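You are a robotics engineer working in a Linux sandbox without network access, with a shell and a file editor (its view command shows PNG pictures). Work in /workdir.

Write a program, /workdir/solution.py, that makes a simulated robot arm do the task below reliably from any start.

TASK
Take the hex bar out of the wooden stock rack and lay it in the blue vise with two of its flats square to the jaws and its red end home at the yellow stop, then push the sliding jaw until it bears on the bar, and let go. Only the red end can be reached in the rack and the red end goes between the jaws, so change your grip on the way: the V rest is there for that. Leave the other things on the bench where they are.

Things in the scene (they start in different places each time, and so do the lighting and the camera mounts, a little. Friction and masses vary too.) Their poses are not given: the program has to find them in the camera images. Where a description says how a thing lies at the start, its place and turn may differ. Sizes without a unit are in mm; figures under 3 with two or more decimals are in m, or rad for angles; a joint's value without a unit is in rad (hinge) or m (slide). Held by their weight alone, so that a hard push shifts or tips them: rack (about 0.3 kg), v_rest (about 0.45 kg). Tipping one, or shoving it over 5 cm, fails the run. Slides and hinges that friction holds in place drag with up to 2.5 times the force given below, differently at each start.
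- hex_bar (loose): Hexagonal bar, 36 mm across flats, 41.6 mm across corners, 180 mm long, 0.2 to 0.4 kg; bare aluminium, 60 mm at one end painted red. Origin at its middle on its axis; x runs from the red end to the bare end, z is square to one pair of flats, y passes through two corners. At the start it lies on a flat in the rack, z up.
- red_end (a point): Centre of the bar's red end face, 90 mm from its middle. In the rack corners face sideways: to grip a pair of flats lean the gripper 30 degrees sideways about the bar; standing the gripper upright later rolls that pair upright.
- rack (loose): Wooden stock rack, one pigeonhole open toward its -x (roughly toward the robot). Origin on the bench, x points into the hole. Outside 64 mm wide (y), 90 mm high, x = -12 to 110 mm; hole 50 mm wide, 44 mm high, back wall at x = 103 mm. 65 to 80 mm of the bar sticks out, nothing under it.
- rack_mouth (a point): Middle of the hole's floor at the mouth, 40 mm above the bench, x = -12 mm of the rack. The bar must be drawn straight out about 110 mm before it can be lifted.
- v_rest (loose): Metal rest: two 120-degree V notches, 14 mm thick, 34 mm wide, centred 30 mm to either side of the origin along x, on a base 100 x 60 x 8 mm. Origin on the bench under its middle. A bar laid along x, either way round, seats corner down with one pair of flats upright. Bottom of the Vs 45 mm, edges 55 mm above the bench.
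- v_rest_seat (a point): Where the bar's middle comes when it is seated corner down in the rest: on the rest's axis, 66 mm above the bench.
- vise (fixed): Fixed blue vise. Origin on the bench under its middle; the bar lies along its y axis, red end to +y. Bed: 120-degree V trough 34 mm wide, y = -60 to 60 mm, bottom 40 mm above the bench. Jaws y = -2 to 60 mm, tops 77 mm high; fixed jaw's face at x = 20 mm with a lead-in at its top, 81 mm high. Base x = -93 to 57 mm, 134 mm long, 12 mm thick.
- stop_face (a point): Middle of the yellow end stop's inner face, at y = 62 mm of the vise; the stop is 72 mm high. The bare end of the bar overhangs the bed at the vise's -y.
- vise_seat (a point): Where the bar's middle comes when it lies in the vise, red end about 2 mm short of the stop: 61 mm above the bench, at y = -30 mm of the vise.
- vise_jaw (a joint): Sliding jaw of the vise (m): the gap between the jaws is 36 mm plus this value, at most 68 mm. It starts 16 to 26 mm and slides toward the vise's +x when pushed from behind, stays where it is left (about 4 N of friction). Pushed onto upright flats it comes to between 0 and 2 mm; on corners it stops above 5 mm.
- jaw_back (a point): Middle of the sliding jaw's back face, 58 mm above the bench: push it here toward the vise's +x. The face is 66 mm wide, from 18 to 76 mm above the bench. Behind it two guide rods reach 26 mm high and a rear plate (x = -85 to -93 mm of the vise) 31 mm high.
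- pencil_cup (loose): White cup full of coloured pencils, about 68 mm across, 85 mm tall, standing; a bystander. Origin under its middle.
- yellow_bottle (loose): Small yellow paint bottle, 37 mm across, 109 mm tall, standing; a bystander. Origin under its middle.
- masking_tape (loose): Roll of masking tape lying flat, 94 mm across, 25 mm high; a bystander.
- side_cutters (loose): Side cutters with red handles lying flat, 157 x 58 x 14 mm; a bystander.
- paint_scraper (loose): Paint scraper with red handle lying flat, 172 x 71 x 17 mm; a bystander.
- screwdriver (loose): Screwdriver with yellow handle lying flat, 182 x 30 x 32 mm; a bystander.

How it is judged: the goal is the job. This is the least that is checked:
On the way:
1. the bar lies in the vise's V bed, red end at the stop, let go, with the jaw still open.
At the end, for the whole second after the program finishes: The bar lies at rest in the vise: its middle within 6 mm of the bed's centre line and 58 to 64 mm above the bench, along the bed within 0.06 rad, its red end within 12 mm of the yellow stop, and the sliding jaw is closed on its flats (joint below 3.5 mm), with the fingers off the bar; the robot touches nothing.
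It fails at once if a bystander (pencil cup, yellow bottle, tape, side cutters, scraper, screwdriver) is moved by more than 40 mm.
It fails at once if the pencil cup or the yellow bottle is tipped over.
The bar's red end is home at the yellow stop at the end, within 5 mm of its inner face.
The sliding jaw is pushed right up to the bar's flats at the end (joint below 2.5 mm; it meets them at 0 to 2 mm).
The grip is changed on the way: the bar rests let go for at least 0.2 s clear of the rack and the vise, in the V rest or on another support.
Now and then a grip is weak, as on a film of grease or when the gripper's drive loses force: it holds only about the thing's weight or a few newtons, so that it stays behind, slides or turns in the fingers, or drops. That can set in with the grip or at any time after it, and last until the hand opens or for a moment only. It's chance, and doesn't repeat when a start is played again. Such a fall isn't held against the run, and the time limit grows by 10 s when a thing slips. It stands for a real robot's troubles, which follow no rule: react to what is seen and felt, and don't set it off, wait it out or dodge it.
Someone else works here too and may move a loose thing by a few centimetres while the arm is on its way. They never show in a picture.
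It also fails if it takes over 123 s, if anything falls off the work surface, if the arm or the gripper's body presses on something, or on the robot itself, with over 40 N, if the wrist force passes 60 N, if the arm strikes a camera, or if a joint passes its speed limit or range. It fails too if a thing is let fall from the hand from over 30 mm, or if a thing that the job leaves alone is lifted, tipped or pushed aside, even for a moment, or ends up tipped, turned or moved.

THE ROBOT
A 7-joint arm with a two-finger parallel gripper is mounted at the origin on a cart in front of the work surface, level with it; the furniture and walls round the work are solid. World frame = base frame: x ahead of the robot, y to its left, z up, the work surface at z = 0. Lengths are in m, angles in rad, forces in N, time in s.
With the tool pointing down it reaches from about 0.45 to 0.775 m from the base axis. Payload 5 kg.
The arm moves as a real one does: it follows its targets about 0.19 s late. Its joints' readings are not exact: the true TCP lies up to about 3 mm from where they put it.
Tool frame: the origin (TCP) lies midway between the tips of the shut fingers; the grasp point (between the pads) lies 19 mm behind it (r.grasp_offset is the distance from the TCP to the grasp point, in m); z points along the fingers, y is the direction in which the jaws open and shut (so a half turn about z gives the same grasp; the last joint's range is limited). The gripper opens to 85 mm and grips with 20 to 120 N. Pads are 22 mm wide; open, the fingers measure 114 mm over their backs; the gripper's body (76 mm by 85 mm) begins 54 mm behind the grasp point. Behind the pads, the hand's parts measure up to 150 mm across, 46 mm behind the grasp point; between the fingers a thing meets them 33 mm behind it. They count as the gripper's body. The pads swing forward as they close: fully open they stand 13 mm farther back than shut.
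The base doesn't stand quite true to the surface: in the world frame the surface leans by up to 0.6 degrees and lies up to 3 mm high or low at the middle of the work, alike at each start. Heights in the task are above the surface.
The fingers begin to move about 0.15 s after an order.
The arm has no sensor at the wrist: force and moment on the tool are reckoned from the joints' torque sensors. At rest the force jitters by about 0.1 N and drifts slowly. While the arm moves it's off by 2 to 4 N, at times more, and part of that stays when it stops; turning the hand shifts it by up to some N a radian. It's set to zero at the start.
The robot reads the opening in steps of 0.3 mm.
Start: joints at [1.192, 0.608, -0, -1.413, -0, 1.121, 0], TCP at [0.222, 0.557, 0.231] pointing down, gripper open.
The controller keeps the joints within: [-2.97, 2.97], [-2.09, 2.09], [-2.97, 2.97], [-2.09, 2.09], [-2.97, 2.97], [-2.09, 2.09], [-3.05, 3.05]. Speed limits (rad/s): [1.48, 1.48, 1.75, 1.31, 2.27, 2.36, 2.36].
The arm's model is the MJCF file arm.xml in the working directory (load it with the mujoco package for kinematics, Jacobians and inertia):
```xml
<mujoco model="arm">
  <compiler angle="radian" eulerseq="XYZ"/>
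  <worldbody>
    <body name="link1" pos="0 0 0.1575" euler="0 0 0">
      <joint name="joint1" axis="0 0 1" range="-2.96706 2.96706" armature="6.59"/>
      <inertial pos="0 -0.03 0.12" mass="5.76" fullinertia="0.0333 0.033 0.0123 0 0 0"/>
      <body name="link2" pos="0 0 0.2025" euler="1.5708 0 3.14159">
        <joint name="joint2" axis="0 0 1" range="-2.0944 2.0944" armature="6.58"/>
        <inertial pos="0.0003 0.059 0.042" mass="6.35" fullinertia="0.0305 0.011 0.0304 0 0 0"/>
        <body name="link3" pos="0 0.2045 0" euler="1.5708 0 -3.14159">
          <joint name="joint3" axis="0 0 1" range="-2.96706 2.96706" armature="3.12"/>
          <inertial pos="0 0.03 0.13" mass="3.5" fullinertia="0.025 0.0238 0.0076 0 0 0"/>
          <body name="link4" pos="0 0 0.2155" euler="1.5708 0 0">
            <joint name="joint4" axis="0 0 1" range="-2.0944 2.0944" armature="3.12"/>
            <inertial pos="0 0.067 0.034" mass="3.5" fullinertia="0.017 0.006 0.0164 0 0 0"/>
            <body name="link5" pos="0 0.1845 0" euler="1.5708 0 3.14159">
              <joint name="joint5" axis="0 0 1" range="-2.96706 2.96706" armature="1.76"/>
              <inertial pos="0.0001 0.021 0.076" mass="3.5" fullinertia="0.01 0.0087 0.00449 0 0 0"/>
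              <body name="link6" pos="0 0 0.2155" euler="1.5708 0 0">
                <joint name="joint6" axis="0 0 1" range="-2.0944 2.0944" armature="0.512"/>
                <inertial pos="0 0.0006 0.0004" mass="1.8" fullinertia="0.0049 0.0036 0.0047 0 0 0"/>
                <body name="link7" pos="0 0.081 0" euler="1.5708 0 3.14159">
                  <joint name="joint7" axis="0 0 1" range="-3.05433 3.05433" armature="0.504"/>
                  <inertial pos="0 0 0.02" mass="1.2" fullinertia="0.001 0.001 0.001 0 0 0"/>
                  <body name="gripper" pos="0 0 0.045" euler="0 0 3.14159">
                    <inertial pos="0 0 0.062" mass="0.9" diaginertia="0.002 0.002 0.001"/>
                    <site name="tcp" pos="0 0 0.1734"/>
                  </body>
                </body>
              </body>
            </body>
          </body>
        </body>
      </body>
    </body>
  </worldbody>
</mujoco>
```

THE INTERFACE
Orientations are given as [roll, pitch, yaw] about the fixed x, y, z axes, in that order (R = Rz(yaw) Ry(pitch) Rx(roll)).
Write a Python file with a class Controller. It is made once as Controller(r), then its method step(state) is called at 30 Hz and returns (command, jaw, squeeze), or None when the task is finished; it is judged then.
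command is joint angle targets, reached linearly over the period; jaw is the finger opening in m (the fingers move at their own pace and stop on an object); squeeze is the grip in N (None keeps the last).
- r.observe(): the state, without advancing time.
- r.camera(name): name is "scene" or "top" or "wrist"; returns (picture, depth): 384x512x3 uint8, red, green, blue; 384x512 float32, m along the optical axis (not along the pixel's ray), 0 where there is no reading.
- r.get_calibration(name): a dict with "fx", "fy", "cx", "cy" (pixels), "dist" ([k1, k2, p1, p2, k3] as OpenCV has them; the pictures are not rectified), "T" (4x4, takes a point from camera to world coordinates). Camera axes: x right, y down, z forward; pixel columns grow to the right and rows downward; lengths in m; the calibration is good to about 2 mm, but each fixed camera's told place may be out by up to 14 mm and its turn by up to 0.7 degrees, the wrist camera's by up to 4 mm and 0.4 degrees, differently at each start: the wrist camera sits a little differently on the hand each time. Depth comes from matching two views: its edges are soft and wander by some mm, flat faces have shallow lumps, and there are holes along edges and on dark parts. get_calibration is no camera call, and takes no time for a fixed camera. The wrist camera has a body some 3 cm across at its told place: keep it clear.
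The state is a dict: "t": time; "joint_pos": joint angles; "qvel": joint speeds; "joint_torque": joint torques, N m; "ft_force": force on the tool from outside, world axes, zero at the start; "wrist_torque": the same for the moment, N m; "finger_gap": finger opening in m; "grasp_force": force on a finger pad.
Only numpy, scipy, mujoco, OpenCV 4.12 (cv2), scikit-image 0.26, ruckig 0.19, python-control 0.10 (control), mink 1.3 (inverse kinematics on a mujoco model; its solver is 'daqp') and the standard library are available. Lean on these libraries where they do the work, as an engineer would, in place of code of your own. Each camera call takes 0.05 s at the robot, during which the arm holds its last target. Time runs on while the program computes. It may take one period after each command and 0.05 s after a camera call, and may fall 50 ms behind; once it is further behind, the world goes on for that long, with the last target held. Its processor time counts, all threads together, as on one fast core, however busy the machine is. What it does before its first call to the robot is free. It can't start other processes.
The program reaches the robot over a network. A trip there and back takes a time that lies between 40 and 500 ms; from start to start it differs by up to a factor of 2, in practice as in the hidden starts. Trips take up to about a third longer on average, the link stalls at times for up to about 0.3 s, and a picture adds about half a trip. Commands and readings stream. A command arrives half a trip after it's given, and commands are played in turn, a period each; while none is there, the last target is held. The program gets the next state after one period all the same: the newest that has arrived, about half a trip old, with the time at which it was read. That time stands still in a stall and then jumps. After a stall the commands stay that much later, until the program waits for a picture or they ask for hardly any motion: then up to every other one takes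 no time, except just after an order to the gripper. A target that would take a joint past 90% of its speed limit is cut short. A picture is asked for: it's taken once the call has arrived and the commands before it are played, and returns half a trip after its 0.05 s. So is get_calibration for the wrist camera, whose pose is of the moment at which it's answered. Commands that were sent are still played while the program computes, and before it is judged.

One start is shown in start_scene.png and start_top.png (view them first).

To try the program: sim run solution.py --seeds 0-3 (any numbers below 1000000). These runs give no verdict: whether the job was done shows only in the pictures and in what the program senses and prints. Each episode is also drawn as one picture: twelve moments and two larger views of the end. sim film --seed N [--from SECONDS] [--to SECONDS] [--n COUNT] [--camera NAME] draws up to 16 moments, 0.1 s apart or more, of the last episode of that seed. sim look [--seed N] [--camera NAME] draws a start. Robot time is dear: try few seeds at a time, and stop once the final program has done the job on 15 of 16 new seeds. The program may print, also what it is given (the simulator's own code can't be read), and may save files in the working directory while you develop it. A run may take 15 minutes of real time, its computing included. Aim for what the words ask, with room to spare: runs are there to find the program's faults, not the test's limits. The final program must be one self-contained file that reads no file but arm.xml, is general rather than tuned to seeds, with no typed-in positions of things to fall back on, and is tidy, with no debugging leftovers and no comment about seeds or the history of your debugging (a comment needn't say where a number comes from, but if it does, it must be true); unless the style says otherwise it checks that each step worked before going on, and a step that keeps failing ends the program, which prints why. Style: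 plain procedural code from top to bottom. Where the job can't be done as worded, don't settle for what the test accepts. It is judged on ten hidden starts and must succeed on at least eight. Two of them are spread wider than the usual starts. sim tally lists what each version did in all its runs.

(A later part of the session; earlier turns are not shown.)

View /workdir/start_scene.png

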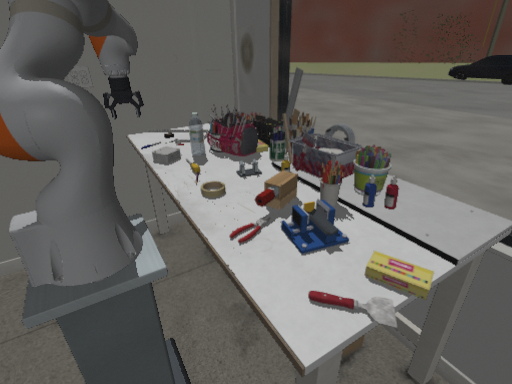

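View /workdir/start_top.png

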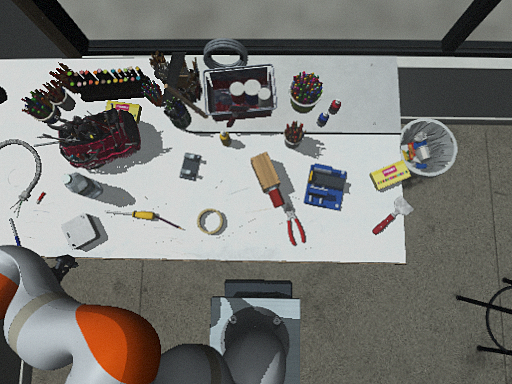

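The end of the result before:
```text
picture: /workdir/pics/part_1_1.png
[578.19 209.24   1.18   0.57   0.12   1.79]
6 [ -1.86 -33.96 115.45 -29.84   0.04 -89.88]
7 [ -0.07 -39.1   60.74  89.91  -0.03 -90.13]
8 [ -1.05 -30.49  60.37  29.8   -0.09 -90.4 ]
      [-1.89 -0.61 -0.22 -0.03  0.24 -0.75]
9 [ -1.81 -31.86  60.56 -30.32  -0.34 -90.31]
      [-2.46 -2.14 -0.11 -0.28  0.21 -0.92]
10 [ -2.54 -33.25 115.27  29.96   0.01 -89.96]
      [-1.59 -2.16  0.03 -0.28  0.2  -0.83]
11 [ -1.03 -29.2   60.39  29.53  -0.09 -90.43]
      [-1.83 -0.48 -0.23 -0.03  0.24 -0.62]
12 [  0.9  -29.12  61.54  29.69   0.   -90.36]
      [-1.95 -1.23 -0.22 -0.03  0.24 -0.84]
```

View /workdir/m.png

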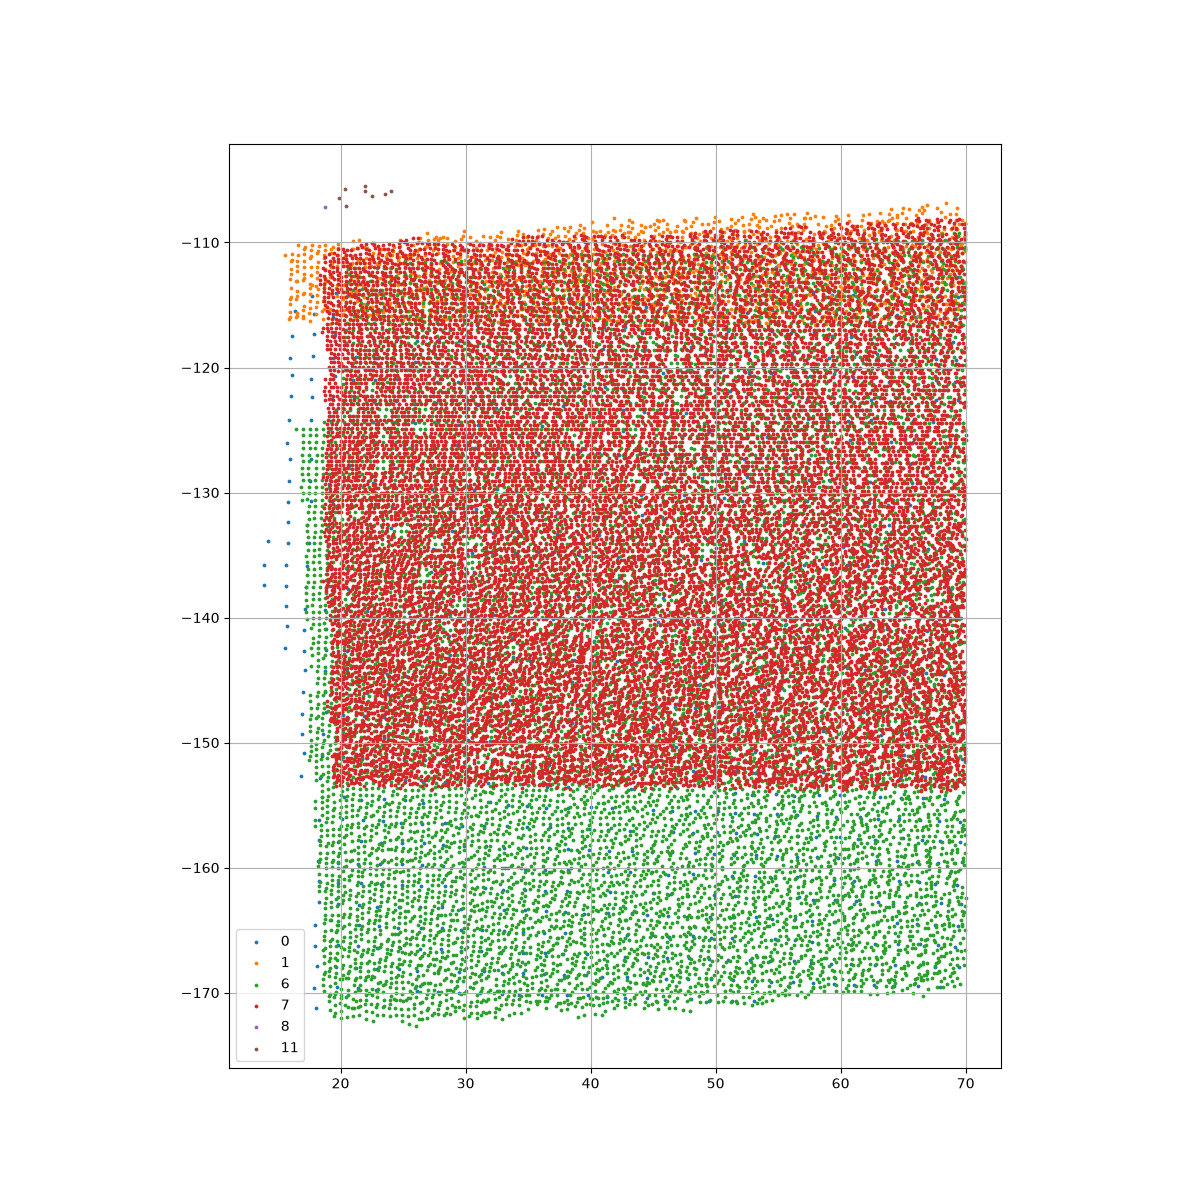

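```bash
cd /workdir; for s in $(seq 10 57); do sim look --seed $s --camera top | awk '{print $2}'; done > l.txt; python -c "
import cv2,numpy as np
ims=[]
for k,f in enumerate(open('l.txt').read().split()):
    i=cv2.resize(cv2.imread(f)[110:260,140:380],None,fx=1.4,fy=1.4,interpolation=cv2.INTER_CUBIC);cv2.putText(i,str(k+10),(3,200),0,.6,(0,0,255),2);ims.append(i)
cv2.imwrite('m.png',np.vstack([np.hstack(ims[k:k+6]) for k in range(0,48,6)]))"; sim tally
```

View /workdir/m.png

View /workdir/pics/part_1_1.png

```text
version 1, probe.py: 2 runs, on seeds 1-2; peak wrist force 0 N, highest fall 0 mm, largest shift of a thing to be left alone 0 mm
version 2, probe.py: 1 runs, on seeds 1; peak wrist force 43 N, highest fall 0 mm, largest shift of a thing to be left alone 0 mm
version 3, dev.py: 1 runs, on seeds 1; peak wrist force 32 N, highest fall 0 mm, largest shift of a thing to be left alone 4 mm
The program as it stands hasn't run.
```

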